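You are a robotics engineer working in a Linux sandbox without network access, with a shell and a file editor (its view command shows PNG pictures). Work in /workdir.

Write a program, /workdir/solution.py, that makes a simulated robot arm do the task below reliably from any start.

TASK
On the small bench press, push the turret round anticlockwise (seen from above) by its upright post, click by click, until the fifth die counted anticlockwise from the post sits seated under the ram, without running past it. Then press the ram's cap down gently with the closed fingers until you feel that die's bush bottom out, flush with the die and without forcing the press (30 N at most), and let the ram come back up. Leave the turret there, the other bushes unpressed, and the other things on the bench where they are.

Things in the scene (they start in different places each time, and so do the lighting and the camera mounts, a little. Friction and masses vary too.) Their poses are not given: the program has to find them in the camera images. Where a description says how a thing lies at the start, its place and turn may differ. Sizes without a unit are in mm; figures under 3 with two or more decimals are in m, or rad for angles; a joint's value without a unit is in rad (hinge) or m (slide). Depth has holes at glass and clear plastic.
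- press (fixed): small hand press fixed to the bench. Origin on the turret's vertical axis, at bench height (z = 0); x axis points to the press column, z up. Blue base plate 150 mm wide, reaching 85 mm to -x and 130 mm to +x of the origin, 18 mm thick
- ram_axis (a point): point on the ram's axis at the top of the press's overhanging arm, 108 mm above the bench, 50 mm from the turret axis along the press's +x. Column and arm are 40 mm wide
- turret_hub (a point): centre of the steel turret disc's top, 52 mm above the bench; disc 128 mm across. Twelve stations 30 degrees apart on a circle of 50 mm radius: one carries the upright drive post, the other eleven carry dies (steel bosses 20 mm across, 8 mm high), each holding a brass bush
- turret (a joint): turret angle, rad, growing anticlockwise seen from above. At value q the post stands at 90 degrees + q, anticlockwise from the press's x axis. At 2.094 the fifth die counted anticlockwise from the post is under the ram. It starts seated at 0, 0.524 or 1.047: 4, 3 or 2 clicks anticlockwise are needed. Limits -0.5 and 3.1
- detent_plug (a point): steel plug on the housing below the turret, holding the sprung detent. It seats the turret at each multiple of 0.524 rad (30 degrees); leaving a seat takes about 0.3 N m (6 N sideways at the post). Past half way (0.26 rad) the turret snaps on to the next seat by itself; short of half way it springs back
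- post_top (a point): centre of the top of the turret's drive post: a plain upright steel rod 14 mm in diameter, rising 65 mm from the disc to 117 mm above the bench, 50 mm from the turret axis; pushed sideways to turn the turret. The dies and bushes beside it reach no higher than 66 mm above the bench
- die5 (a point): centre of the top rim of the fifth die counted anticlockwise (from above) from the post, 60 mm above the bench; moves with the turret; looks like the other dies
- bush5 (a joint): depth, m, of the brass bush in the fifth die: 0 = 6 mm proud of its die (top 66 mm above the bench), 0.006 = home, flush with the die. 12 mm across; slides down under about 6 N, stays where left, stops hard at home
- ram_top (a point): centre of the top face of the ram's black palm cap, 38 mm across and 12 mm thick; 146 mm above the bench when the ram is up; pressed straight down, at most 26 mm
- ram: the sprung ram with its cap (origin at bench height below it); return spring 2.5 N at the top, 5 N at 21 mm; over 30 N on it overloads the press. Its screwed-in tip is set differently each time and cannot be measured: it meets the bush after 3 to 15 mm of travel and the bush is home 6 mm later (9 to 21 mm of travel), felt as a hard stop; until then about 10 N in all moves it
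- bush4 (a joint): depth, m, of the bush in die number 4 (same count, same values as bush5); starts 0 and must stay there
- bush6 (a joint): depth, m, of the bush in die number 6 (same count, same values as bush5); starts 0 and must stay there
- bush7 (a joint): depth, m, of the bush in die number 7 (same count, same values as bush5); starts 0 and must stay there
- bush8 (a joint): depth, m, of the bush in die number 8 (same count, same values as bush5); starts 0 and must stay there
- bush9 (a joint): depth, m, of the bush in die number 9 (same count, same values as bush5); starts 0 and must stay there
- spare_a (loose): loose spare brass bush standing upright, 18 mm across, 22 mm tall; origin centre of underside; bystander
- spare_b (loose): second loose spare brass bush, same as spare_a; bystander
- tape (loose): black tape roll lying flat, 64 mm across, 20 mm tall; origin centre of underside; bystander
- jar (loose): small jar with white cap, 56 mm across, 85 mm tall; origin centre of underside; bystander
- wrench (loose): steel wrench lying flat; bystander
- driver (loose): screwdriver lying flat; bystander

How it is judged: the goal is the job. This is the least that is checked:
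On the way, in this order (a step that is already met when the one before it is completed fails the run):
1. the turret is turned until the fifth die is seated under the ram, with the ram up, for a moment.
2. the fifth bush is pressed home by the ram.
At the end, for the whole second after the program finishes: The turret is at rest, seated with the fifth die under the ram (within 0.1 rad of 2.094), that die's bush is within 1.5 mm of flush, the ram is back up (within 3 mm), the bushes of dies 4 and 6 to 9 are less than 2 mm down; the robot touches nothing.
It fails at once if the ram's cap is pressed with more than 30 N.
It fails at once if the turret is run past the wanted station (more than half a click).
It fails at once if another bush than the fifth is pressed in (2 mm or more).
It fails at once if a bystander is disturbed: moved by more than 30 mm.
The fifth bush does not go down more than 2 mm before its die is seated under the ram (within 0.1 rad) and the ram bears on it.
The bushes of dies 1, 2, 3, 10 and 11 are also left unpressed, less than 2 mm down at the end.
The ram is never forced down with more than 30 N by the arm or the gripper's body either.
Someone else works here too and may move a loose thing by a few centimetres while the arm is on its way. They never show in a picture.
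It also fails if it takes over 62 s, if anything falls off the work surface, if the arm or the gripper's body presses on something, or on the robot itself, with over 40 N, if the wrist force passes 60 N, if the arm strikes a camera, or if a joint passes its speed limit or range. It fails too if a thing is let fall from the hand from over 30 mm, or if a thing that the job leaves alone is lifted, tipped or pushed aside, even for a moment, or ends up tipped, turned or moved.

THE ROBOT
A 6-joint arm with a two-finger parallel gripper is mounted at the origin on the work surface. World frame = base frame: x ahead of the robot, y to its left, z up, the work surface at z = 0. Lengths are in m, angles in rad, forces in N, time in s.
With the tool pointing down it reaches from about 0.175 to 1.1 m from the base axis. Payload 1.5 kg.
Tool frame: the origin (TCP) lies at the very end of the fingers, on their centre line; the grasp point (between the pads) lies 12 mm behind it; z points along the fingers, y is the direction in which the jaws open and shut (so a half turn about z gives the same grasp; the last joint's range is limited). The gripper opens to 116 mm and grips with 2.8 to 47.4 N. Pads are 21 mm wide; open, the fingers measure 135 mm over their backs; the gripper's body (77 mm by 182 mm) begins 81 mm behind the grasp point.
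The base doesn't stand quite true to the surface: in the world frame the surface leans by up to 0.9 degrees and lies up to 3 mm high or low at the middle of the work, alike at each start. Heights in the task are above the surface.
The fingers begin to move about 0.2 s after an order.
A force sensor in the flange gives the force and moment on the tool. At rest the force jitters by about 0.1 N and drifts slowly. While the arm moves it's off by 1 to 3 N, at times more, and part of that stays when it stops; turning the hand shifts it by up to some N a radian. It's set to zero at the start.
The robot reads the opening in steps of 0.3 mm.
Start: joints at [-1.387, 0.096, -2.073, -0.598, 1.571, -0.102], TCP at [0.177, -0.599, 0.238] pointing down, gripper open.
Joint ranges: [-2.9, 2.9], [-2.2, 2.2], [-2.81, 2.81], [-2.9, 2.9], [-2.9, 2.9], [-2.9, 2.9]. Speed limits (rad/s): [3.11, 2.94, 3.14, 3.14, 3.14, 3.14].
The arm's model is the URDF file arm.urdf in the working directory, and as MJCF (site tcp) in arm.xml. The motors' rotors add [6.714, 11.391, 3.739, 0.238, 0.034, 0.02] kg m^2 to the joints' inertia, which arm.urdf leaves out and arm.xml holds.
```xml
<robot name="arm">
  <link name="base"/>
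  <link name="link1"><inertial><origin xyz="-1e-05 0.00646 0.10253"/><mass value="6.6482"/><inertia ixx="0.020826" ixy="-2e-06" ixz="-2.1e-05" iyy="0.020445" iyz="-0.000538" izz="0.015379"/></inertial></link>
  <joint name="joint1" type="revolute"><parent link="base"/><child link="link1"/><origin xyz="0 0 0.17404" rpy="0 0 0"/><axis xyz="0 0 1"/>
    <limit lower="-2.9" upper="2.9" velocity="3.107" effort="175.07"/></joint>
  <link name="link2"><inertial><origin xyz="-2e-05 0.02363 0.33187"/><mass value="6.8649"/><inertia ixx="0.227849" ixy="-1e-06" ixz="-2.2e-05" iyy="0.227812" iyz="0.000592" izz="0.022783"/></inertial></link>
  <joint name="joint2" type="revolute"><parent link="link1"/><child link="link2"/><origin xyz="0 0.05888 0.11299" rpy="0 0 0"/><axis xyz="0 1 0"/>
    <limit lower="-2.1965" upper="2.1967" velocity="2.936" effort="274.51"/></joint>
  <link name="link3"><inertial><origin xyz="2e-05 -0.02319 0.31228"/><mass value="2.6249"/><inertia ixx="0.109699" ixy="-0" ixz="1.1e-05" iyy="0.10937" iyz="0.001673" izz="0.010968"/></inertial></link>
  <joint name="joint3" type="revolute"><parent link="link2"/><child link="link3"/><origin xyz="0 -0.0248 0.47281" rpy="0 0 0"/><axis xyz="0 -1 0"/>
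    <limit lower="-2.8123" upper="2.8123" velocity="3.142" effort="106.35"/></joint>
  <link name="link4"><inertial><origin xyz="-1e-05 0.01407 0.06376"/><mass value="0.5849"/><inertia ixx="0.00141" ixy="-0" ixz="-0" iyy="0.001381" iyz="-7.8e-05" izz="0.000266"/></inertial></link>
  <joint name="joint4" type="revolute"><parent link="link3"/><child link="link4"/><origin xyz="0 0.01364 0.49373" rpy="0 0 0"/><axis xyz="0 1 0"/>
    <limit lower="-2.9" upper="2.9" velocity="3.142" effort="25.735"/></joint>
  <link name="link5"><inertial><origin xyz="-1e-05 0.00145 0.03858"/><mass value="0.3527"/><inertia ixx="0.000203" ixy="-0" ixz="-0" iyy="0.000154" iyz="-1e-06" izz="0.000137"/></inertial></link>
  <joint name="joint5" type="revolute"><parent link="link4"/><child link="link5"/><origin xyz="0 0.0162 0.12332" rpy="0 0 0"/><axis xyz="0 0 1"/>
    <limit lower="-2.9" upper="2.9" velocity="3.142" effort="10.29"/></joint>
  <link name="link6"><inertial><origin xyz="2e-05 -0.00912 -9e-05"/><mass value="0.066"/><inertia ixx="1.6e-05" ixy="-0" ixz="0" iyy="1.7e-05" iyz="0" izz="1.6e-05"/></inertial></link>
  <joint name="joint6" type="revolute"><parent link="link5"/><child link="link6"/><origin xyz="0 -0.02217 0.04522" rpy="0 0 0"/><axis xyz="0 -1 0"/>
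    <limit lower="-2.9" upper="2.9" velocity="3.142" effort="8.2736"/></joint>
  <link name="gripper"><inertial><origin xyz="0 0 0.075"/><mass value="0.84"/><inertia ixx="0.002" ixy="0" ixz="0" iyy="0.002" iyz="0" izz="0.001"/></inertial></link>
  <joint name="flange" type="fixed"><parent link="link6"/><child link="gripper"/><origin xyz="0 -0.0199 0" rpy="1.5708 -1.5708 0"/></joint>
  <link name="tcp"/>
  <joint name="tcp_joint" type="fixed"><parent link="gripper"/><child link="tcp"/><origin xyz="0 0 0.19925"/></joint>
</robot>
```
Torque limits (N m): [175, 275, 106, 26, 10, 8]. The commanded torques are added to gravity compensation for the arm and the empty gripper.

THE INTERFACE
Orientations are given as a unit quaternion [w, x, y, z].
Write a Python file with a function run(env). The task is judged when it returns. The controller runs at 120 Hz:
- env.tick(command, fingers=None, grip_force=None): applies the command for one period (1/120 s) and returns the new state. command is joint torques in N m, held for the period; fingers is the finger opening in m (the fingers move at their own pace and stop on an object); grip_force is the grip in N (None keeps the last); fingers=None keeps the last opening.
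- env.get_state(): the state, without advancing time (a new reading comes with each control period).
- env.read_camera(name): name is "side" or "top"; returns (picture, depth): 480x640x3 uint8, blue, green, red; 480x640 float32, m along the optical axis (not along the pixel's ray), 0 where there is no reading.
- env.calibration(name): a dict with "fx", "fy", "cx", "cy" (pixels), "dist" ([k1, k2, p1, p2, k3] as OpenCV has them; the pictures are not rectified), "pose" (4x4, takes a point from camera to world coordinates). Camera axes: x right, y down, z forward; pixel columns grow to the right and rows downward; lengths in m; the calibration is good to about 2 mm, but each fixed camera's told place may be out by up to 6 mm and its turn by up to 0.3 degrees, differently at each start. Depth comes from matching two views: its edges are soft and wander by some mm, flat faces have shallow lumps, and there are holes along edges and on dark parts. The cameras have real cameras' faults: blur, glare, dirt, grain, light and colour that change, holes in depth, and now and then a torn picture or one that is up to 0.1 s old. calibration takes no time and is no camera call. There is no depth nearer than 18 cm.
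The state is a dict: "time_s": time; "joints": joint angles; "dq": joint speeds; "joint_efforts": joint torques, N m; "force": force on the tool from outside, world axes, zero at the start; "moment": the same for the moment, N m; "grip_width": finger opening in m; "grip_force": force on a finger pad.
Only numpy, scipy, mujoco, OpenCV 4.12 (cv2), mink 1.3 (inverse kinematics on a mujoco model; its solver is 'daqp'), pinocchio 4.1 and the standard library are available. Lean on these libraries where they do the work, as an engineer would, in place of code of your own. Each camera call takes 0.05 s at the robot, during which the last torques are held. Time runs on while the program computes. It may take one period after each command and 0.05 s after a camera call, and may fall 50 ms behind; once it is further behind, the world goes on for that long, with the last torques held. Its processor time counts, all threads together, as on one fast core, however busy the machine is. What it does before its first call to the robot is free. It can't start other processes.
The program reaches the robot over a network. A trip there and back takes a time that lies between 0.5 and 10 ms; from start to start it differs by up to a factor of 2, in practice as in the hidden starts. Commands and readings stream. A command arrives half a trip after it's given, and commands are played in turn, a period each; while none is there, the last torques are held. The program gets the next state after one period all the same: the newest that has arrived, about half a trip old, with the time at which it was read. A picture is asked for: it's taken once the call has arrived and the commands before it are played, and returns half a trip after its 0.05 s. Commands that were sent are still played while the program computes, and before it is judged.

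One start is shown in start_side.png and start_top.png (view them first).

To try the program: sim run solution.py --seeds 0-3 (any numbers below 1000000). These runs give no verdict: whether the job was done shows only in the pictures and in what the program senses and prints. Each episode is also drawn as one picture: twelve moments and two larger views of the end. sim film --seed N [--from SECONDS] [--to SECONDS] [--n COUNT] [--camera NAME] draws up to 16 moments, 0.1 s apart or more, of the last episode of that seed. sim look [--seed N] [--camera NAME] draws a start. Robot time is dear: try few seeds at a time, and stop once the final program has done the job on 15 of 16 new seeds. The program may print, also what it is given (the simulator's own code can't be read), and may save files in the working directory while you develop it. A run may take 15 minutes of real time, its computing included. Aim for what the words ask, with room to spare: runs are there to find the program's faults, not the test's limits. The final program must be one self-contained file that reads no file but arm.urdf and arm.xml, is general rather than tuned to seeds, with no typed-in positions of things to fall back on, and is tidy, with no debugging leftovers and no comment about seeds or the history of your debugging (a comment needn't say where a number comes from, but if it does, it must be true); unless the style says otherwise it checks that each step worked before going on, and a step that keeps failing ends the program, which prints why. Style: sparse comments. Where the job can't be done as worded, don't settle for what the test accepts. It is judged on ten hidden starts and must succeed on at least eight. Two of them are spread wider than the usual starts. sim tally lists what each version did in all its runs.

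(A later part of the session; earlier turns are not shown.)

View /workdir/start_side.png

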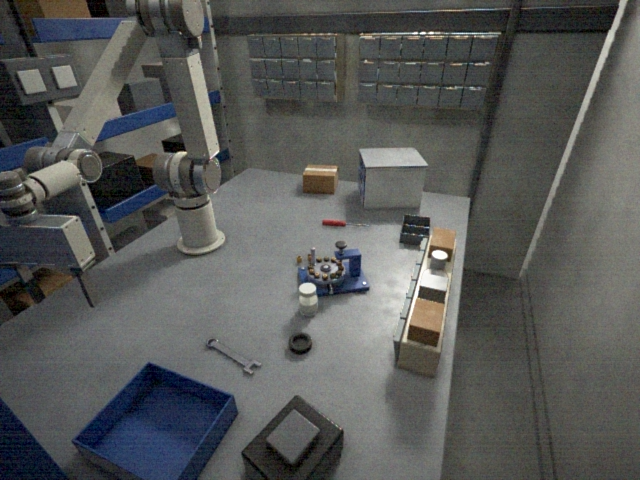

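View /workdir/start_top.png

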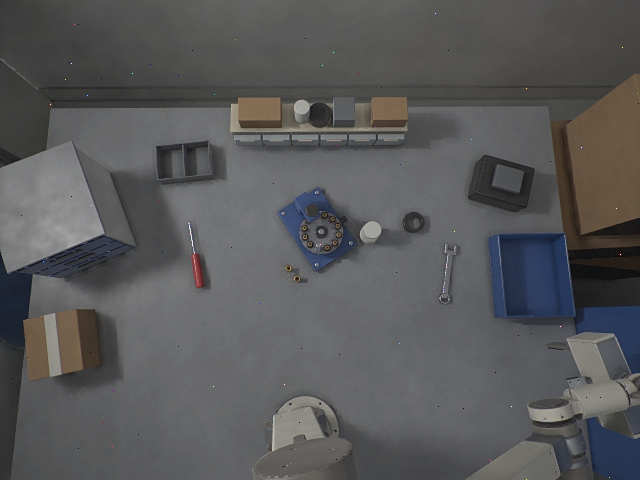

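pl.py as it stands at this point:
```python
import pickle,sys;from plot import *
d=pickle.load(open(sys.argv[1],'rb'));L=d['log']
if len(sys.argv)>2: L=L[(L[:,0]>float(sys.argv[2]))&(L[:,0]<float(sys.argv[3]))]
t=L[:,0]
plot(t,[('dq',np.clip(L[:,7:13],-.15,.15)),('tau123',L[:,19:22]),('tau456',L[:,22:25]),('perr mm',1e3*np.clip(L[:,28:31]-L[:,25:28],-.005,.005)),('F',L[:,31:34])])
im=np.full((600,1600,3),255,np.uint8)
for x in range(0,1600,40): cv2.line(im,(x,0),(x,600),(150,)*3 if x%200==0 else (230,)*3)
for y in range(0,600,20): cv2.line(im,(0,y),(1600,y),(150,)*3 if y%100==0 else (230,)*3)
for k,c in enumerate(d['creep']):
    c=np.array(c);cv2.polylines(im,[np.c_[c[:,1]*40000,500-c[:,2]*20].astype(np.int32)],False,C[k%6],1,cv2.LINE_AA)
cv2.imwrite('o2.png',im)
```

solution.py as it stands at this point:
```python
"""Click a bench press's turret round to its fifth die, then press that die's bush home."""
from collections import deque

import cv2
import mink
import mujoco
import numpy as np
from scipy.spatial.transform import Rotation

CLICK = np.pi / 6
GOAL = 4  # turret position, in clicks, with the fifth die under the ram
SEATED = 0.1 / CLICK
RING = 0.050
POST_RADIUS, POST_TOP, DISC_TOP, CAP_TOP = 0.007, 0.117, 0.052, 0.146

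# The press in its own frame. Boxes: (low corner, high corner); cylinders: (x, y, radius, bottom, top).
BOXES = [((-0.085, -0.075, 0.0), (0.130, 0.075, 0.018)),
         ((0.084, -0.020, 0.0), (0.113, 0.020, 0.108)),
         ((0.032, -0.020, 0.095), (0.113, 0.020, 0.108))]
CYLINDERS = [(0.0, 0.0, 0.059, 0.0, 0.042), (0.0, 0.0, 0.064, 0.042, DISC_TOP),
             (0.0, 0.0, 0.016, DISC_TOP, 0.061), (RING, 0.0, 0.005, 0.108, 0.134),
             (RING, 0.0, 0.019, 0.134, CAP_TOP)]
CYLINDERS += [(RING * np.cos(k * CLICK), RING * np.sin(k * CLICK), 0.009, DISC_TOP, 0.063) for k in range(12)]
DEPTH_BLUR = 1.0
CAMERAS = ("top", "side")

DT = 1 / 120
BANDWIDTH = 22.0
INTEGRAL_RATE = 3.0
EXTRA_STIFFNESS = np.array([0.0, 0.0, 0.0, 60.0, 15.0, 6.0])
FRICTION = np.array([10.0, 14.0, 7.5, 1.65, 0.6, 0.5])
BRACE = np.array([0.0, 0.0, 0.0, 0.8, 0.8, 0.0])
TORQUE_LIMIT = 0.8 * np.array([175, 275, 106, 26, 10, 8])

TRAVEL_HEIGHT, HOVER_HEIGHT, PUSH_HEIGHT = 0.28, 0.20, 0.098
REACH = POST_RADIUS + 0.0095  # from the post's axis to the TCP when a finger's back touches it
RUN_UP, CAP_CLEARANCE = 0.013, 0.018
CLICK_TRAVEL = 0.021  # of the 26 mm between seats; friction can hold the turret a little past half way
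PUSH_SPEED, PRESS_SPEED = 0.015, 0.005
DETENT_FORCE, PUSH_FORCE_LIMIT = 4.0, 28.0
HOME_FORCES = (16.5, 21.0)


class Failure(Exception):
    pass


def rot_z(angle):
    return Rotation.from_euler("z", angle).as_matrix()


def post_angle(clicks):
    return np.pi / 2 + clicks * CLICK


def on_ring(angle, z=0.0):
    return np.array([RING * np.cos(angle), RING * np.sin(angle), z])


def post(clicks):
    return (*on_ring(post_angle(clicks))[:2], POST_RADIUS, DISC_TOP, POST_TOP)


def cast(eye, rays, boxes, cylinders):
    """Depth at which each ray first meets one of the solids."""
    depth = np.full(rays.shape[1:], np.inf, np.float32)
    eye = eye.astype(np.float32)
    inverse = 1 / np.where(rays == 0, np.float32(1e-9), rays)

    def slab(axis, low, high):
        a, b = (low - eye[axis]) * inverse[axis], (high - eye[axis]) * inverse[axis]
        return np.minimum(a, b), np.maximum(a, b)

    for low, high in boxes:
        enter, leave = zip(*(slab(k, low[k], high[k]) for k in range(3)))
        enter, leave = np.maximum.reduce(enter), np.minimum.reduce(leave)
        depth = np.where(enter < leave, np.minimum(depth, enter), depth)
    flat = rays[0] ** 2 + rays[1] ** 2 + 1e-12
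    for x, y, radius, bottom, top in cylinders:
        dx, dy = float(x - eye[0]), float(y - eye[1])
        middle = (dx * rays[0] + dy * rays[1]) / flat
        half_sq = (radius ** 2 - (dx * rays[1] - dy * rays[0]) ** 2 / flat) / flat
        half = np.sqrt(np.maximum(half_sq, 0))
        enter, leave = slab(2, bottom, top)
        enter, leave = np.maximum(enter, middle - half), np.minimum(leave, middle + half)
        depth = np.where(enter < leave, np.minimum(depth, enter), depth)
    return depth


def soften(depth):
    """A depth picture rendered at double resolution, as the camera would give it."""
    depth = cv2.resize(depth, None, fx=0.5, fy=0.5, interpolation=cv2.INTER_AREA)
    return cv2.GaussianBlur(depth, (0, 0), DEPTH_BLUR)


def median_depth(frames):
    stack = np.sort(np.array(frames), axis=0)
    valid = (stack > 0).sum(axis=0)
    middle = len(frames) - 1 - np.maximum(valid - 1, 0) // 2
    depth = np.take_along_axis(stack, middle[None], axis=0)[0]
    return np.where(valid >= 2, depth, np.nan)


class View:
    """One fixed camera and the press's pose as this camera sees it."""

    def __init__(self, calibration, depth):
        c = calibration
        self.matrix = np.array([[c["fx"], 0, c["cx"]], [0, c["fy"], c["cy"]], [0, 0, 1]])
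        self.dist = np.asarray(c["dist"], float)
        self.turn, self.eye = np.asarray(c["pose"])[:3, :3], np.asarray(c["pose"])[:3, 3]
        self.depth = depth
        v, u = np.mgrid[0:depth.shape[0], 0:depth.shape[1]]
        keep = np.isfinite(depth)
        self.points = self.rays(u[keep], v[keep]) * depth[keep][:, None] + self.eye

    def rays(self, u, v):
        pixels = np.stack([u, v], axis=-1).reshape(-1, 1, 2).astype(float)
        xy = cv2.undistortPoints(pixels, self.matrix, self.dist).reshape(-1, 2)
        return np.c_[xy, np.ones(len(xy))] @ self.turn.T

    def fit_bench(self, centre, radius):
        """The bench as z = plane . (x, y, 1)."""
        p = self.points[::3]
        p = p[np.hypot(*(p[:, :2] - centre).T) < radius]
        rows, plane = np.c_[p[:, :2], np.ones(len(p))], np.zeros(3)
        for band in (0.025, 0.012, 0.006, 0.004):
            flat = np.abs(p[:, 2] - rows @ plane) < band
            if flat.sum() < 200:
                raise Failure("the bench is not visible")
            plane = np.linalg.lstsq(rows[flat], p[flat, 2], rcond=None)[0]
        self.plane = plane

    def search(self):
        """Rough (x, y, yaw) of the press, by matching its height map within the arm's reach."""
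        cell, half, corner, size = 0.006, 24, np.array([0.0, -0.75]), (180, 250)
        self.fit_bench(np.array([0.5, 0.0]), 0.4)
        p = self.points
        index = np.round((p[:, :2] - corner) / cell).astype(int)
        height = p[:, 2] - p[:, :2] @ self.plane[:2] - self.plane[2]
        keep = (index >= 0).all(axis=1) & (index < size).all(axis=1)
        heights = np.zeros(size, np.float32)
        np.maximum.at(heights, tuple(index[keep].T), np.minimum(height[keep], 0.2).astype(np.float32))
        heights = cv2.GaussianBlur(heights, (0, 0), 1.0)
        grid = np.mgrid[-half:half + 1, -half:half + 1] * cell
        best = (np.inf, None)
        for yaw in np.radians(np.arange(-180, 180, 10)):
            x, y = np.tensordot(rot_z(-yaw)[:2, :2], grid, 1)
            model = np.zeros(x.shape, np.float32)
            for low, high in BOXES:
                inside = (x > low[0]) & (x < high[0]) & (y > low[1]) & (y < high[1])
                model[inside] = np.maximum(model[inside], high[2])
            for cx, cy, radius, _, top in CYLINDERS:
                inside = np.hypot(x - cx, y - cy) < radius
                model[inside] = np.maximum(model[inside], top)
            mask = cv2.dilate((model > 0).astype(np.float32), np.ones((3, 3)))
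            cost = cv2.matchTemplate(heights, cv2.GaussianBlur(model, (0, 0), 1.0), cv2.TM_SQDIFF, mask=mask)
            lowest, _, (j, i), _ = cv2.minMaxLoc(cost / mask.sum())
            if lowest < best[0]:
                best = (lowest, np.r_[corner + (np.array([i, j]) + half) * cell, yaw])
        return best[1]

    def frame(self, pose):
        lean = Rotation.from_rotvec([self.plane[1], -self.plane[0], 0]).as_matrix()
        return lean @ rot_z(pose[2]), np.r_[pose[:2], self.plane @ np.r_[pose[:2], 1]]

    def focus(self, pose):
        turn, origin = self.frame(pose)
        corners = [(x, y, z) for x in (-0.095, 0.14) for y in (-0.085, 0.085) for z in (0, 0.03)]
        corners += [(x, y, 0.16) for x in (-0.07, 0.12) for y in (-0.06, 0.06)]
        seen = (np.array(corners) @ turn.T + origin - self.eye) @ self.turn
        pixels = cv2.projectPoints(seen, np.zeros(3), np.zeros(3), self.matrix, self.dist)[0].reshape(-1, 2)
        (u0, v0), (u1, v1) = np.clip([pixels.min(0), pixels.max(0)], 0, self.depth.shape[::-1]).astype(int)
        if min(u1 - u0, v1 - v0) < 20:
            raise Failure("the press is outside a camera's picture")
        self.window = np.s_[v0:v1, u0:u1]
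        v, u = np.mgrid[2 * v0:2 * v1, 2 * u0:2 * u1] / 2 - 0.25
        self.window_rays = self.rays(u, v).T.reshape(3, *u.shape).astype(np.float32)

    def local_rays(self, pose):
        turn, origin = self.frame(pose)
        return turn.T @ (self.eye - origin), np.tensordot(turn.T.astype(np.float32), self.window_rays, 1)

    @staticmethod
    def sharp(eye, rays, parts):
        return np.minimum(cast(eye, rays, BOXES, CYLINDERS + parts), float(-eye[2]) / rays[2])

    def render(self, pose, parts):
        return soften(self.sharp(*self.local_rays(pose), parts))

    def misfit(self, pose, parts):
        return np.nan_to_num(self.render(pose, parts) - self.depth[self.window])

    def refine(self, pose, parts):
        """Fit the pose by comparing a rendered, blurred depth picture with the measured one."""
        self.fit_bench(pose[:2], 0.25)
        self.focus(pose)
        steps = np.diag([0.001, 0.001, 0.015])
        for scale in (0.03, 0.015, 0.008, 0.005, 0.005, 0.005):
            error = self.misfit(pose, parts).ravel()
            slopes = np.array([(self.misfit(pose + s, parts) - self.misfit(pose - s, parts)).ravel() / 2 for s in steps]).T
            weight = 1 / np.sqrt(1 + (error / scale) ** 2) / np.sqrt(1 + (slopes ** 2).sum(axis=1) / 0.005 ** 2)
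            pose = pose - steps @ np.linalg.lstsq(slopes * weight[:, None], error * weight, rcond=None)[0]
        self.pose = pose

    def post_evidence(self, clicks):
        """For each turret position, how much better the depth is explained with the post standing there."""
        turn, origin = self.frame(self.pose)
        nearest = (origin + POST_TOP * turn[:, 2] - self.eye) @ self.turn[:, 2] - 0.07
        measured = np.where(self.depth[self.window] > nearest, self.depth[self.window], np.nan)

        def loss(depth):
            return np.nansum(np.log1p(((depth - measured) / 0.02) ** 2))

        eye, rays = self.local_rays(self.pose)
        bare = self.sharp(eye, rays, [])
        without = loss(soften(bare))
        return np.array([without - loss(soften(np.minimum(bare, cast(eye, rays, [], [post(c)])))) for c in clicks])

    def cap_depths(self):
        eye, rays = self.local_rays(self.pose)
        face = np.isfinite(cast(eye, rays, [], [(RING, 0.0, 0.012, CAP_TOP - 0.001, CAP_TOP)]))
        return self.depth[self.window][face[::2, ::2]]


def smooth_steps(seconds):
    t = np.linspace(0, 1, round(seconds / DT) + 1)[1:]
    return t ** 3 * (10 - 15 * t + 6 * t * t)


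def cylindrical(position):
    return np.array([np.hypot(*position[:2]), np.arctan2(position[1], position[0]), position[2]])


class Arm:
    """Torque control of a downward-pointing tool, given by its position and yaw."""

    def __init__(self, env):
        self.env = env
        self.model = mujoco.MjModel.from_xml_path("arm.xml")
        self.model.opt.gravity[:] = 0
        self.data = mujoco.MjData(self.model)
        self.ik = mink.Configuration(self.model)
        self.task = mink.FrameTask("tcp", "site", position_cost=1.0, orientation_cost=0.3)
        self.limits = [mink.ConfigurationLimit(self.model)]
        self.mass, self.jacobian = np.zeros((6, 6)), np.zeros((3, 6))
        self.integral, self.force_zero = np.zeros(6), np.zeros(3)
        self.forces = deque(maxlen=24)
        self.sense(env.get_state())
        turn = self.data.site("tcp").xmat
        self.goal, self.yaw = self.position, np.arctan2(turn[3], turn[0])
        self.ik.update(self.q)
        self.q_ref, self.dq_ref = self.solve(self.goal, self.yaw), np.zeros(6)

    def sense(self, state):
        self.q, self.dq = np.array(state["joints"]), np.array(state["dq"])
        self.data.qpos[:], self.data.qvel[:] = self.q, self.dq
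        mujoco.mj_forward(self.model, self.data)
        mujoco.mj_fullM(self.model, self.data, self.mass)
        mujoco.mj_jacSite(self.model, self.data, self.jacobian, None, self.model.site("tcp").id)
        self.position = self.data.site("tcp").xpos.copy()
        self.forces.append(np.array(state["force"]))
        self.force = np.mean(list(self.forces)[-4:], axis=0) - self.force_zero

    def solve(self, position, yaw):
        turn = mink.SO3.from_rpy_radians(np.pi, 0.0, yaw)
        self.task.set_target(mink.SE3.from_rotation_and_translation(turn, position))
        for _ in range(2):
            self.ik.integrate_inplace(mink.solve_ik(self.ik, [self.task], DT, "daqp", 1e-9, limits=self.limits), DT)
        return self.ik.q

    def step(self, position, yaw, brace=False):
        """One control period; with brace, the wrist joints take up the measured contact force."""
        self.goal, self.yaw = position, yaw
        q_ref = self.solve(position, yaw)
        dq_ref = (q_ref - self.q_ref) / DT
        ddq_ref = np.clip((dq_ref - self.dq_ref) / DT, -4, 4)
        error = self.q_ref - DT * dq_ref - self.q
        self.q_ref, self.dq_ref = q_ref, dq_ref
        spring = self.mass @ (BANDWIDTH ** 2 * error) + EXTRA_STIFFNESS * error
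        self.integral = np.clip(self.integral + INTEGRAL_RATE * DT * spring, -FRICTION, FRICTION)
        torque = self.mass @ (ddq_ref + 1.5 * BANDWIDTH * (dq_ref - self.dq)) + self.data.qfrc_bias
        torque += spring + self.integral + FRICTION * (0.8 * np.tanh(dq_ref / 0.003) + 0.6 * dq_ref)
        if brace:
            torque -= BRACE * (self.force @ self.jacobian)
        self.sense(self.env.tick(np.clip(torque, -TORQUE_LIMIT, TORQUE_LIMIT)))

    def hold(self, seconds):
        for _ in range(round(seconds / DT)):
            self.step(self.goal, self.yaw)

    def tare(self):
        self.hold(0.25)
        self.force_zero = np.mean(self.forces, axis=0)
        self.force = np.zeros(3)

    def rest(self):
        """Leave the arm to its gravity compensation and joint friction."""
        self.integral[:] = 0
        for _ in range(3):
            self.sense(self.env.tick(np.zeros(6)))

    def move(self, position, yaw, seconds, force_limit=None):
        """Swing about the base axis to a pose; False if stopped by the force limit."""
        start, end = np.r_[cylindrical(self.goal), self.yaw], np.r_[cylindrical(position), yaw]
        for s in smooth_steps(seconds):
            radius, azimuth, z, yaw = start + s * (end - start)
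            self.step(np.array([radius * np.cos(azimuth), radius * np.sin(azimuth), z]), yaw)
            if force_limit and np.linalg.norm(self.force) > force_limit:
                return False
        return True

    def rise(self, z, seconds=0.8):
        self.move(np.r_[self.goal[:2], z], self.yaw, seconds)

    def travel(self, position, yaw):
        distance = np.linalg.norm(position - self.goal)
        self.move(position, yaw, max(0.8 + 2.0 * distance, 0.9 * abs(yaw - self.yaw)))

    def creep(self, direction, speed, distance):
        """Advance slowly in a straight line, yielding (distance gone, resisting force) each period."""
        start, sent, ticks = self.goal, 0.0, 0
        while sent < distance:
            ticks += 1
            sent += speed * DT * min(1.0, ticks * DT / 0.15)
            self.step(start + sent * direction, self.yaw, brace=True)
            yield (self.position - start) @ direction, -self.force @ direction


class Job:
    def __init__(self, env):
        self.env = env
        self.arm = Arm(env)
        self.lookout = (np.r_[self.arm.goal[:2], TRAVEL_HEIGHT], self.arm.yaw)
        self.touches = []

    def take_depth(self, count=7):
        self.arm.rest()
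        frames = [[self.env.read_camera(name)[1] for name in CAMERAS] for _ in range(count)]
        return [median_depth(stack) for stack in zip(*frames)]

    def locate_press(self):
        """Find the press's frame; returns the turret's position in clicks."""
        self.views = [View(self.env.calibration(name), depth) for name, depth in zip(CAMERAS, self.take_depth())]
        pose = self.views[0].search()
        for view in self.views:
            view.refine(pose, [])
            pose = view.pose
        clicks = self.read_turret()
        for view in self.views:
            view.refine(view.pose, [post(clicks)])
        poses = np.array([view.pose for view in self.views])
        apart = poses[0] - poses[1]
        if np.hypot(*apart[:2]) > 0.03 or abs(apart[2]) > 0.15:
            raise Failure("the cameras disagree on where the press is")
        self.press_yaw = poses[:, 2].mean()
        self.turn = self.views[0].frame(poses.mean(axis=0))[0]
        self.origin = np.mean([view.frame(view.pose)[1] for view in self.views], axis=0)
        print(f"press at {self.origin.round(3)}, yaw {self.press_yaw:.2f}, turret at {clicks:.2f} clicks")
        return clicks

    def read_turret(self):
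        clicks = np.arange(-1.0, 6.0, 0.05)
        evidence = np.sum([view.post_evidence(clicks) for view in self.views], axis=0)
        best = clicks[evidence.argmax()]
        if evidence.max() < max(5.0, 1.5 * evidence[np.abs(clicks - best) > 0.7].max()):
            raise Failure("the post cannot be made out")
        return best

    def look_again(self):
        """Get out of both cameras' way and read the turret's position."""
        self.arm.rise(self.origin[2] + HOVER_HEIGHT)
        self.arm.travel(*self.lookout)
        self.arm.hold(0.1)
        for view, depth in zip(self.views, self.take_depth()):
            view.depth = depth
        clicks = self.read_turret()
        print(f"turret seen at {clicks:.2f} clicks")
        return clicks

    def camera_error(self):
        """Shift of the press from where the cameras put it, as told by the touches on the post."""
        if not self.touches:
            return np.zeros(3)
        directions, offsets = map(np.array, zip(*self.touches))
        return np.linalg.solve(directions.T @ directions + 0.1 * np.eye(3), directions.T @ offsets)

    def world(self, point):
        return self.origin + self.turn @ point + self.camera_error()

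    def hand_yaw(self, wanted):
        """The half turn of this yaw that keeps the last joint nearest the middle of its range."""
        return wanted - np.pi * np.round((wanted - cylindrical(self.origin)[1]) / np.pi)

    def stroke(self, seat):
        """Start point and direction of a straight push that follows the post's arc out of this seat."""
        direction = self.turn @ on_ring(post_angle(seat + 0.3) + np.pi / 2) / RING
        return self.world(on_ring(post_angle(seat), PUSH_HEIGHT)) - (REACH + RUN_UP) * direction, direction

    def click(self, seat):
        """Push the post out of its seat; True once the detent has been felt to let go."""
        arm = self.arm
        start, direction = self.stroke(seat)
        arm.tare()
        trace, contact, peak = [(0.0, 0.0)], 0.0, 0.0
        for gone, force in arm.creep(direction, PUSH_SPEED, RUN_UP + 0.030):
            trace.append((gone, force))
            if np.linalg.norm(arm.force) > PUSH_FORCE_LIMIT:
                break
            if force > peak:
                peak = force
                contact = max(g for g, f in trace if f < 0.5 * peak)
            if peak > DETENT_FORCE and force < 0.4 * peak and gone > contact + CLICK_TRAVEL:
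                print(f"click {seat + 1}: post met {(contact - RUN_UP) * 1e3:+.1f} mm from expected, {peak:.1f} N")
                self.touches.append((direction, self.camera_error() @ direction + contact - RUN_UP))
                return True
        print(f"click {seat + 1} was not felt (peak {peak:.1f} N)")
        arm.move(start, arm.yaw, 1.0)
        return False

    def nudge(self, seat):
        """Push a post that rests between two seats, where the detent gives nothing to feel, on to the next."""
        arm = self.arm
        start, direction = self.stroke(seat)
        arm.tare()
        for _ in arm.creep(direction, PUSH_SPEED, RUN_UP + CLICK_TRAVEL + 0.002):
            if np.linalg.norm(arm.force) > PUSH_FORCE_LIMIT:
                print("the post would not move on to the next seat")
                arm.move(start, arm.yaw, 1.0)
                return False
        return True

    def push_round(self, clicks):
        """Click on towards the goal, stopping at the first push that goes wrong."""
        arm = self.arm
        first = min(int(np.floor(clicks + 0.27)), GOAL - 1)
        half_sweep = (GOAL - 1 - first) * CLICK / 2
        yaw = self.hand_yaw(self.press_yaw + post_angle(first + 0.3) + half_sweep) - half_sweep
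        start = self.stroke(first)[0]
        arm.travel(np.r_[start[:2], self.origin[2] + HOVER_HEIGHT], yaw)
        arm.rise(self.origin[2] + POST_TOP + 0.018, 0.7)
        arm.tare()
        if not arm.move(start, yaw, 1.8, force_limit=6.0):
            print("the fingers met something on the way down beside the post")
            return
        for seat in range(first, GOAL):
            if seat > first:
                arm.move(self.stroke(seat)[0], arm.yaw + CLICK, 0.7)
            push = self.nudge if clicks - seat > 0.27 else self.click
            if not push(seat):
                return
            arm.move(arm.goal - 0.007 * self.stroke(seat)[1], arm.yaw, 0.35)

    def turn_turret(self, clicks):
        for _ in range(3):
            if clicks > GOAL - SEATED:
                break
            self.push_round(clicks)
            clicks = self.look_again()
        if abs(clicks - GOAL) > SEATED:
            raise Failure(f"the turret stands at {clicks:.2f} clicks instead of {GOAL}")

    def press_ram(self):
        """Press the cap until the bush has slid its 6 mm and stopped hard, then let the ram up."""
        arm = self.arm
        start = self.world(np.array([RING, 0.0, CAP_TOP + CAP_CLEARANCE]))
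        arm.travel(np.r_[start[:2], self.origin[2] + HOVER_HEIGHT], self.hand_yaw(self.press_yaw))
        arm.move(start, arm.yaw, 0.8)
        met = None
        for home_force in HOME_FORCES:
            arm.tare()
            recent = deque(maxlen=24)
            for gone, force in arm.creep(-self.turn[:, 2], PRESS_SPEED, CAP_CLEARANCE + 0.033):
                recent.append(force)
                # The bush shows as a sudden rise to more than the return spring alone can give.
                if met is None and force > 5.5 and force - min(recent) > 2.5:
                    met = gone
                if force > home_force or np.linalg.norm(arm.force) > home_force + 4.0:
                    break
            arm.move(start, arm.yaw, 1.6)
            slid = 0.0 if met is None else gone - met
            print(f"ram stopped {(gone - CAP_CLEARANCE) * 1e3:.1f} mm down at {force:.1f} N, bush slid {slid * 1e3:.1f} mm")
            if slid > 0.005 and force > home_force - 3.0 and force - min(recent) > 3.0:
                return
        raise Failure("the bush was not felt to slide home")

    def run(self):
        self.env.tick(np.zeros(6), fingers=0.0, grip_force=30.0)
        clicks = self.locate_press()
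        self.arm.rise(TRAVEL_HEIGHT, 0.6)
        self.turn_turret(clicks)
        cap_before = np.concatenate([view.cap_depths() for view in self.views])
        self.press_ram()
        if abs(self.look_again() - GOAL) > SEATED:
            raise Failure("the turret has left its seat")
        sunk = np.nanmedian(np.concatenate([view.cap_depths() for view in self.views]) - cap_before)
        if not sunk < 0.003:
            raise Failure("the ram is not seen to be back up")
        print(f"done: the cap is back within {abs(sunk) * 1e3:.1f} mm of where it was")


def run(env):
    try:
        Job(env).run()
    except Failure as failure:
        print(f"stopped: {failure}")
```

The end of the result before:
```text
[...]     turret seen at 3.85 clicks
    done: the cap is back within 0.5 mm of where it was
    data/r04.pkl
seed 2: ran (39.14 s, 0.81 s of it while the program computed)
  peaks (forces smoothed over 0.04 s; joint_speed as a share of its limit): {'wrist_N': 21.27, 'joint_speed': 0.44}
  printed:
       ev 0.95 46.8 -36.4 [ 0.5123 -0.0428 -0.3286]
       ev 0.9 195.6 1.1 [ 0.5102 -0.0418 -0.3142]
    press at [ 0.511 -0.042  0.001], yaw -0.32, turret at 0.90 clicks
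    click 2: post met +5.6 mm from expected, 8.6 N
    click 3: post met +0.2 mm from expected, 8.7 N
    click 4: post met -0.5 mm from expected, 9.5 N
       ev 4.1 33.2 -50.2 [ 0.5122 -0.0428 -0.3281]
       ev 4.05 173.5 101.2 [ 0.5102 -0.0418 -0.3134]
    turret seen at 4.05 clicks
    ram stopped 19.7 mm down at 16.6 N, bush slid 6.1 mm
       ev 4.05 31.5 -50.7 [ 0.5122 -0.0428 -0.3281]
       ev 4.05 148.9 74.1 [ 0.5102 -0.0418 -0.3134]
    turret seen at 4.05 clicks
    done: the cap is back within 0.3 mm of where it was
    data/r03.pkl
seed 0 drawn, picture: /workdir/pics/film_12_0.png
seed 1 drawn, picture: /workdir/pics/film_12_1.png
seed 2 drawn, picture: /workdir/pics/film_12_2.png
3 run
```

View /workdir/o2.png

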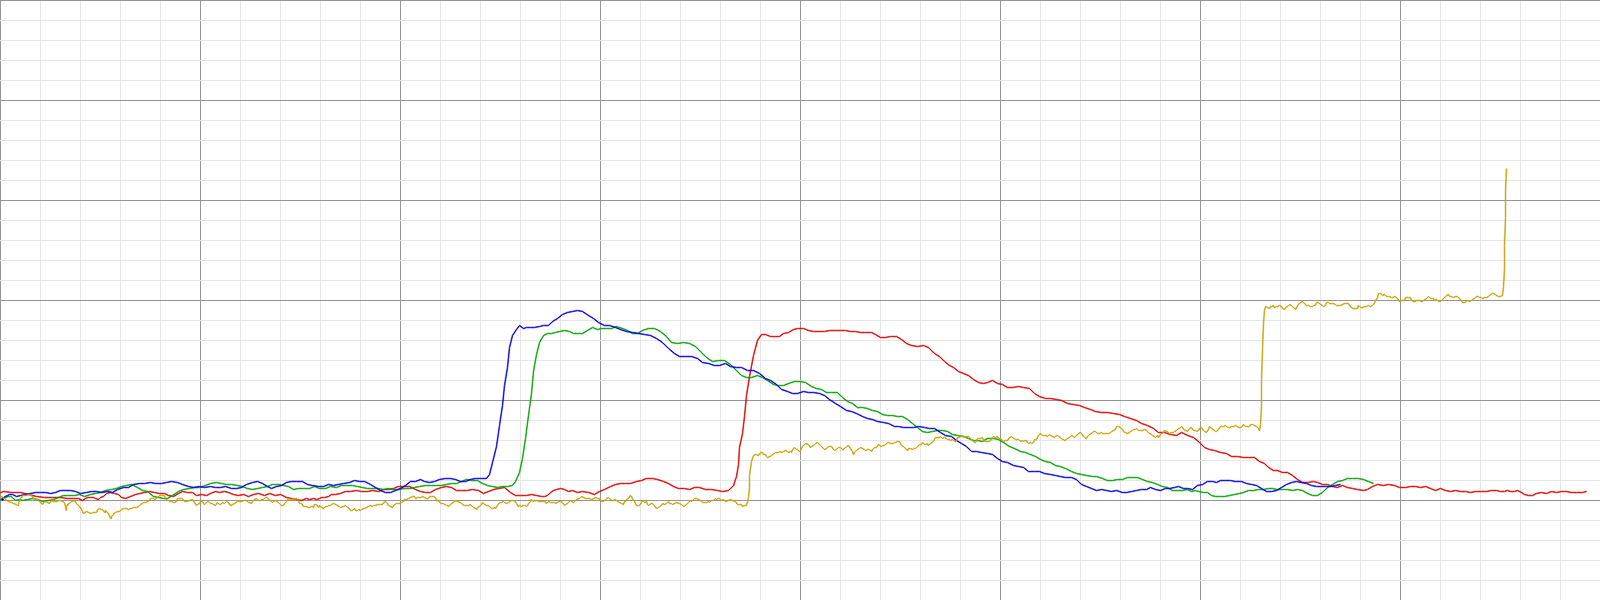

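```bash
cd /workdir; python3 pl.py data/r04.pkl
```

View /workdir/o2.png

View /workdir/pics/film_12_1.png

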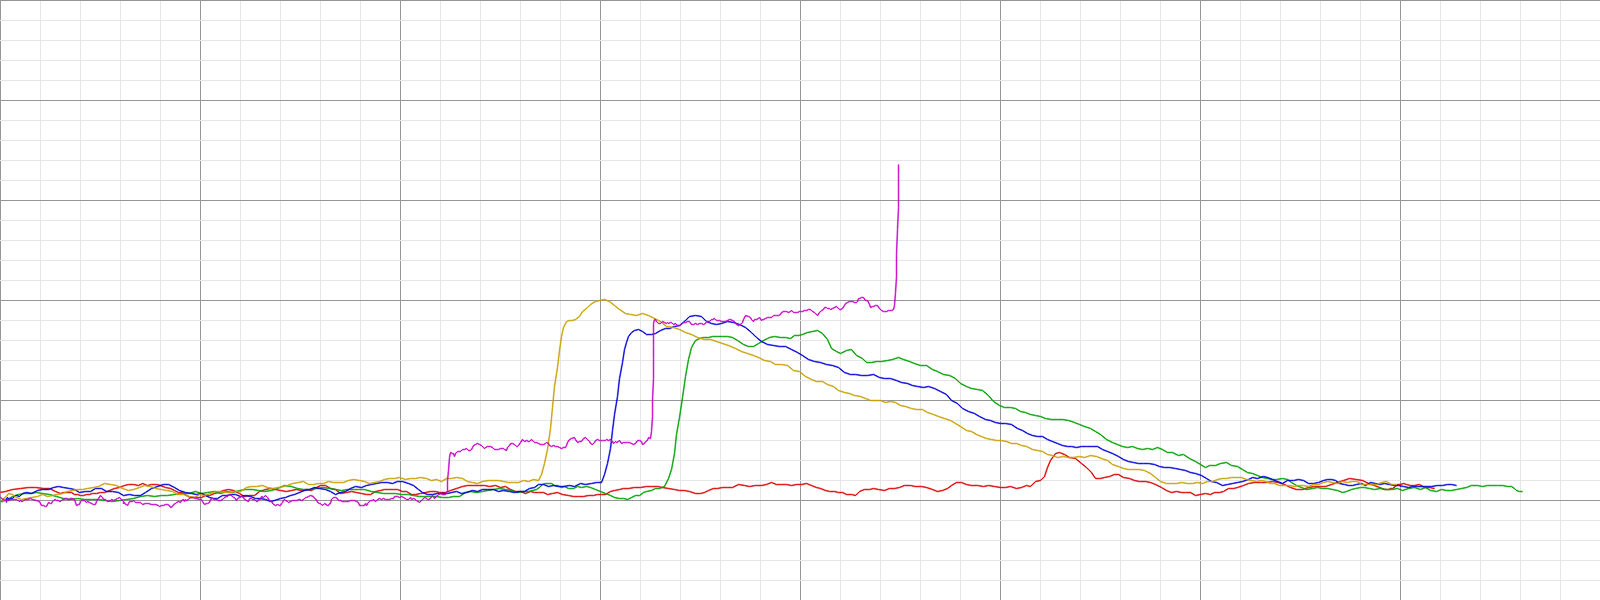

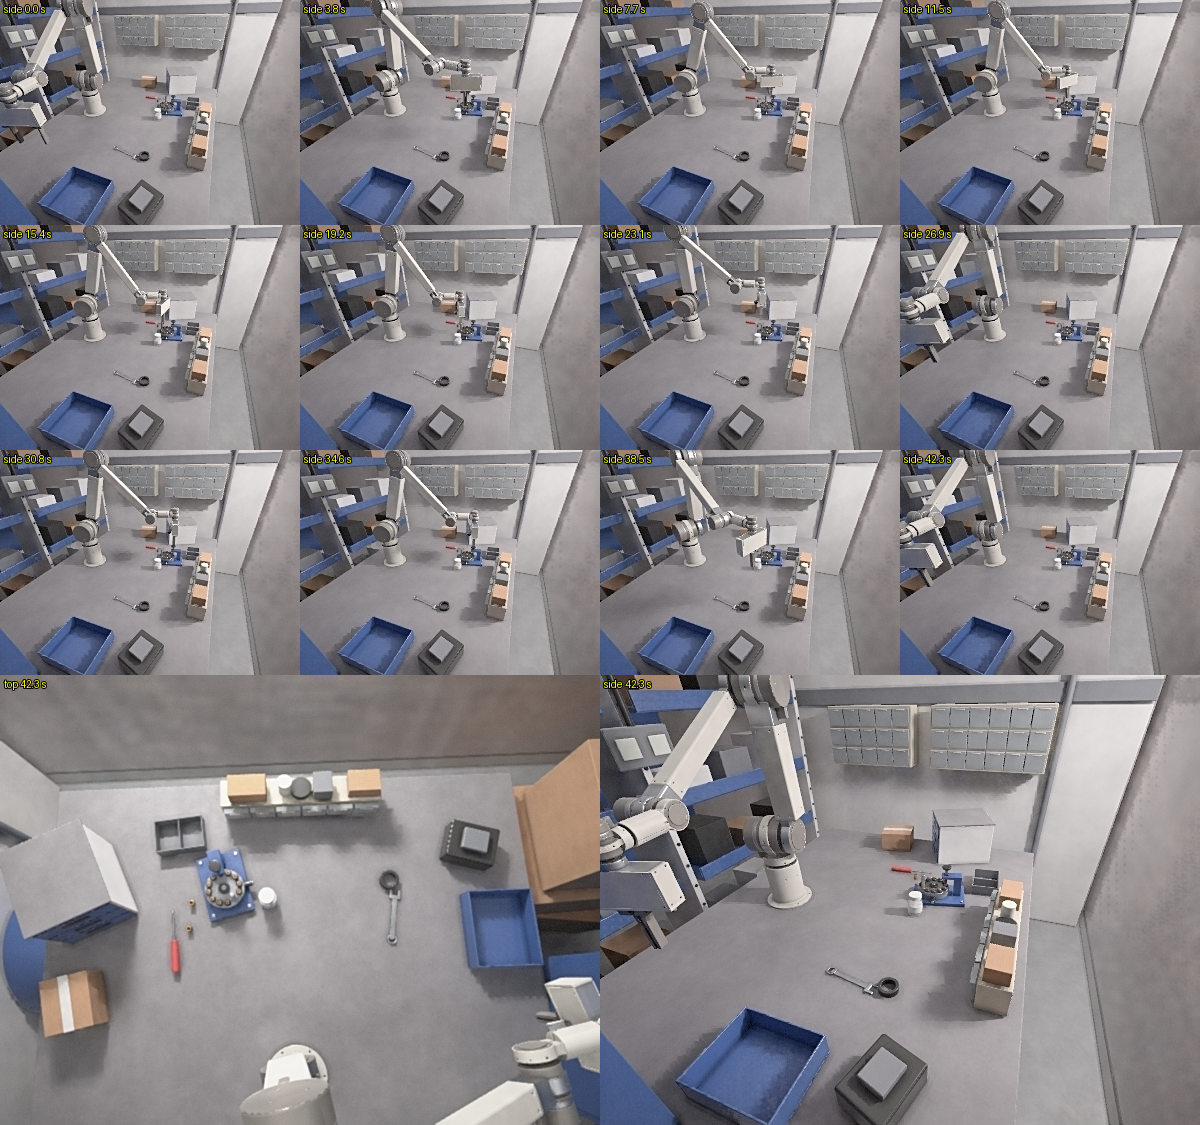

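```bash
cd /workdir; python3 - <<'E'
s=open('solution.py').read()
def rep(a,b):
    global s
    assert s.count(a)==1,a
    s=s.replace(a,b)
rep("SEATED = 0.1 / CLICK\n","SEATED = 0.28  # a turret seen this near a seat has been drawn into it by the detent\n")
s=s.replace("0.27","SEATED")
rep("RUN_UP + 0.030","RUN_UP + 0.031")
rep('ram stopped {(gone - CAP_CLEARANCE) * 1e3:.1f} mm down at {force:.1f} N, bush','ram stopped at {force:.1f} N, bush')
rep('''def rot_z(''','''def retry(step, tries=3):
    for _ in range(tries - 1):
        try:
            return step()
        except Failure as failure:
            print(f"trying again: {failure}")
    return step()


def rot_z(''')
rep('''        for view, depth in zip(self.views, self.take_depth()):
            view.depth = depth
        clicks = self.read_turret()
''','''        clicks = retry(self.read_turret_afresh)
''')
rep('''    def look_again(''','''    def read_turret_afresh(self):
        for view, depth in zip(self.views, self.take_depth()):
            view.depth = depth
        return self.read_turret()

    def look_again(''')
rep("clicks = self.locate_press()","clicks = retry(self.locate_press)")
open('solution.py','w').write(s)
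E
sim run solution.py --seeds 100-103
```

```text
seed 100: ran (33.66 s, 1.1 s of it while the program computed)
  peaks (forces smoothed over 0.04 s; joint_speed as a share of its limit): {'wrist_N': 21.84, 'joint_speed': 0.44}
  printed:
    press at [ 0.657 -0.084 -0.001], yaw -0.60, turret at 1.95 clicks
    click 3: post met -5.1 mm from expected, 7.6 N
    click 4: post met -1.8 mm from expected, 8.4 N
    turret seen at 4.05 clicks
    ram stopped at 16.8 N, bush slid 6.1 mm
    turret seen at 4.05 clicks
    done: the cap is back within 0.3 mm of where it was
seed 101: ran (40.51 s, 0.89 s of it while the program computed)
  peaks (forces smoothed over 0.04 s; joint_speed as a share of its limit): {'wrist_N': 19.76, 'joint_speed': 0.46}
  printed:
    press at [ 0.586 -0.038 -0.001], yaw 0.43, turret at -0.05 clicks
    click 1: post met -2.6 mm from expected, 9.0 N
    click 2: post met -2.2 mm from expected, 8.6 N
    click 3: post met -1.3 mm from expected, 9.6 N
    click 4: post met -0.6 mm from expected, 9.5 N
    turret seen at 4.00 clicks
    ram stopped at 16.7 N, bush slid 6.1 mm
    turret seen at 4.00 clicks
    done: the cap is back within 0.4 mm of where it was
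seed 102: ran (37.88 s, 1.02 s of it while the program computed)
  peaks (forces smoothed over 0.04 s; joint_speed as a share of its limit): {'wrist_N': 23.06, 'joint_speed': 0.44}
  printed:
    press at [ 0.467  0.096 -0.002], yaw -0.21, turret at 1.45 clicks
    click 3: post met -0.9 mm from expected, 9.0 N
    click 4: post met -1.3 mm from expected, 9.5 N
    turret seen at 4.00 clicks
    ram stopped at 16.7 N, bush slid 6.1 mm
    turret seen at 3.95 clicks
    done: the cap is back within 0.7 mm of where it was
seed 103: ran (35.28 s, 0.82 s of it while the program computed)
  peaks (forces smoothed over 0.04 s; joint_speed as a share of its limit): {'wrist_N': 22.46, 'joint_speed': 0.46}
  printed:
    press at [ 0.467 -0.146  0.004], yaw 0.31, turret at 2.10 clicks
    click 3: post met +8.3 mm from expected, 9.1 N
    click 4: post met +3.0 mm from expected, 8.8 N
    turret seen at 3.85 clicks
    ram stopped at 16.7 N, bush slid 6.1 mm
    turret seen at 3.85 clicks
    done: the cap is back within 0.9 mm of where it was
seed 100 drawn, picture: /workdir/pics/film_16_100.png
seed 101 drawn, picture: /workdir/pics/film_16_101.png
seed 102 drawn, picture: /workdir/pics/film_16_102.png
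seed 103 drawn, picture: /workdir/pics/film_16_103.png
4 run
```

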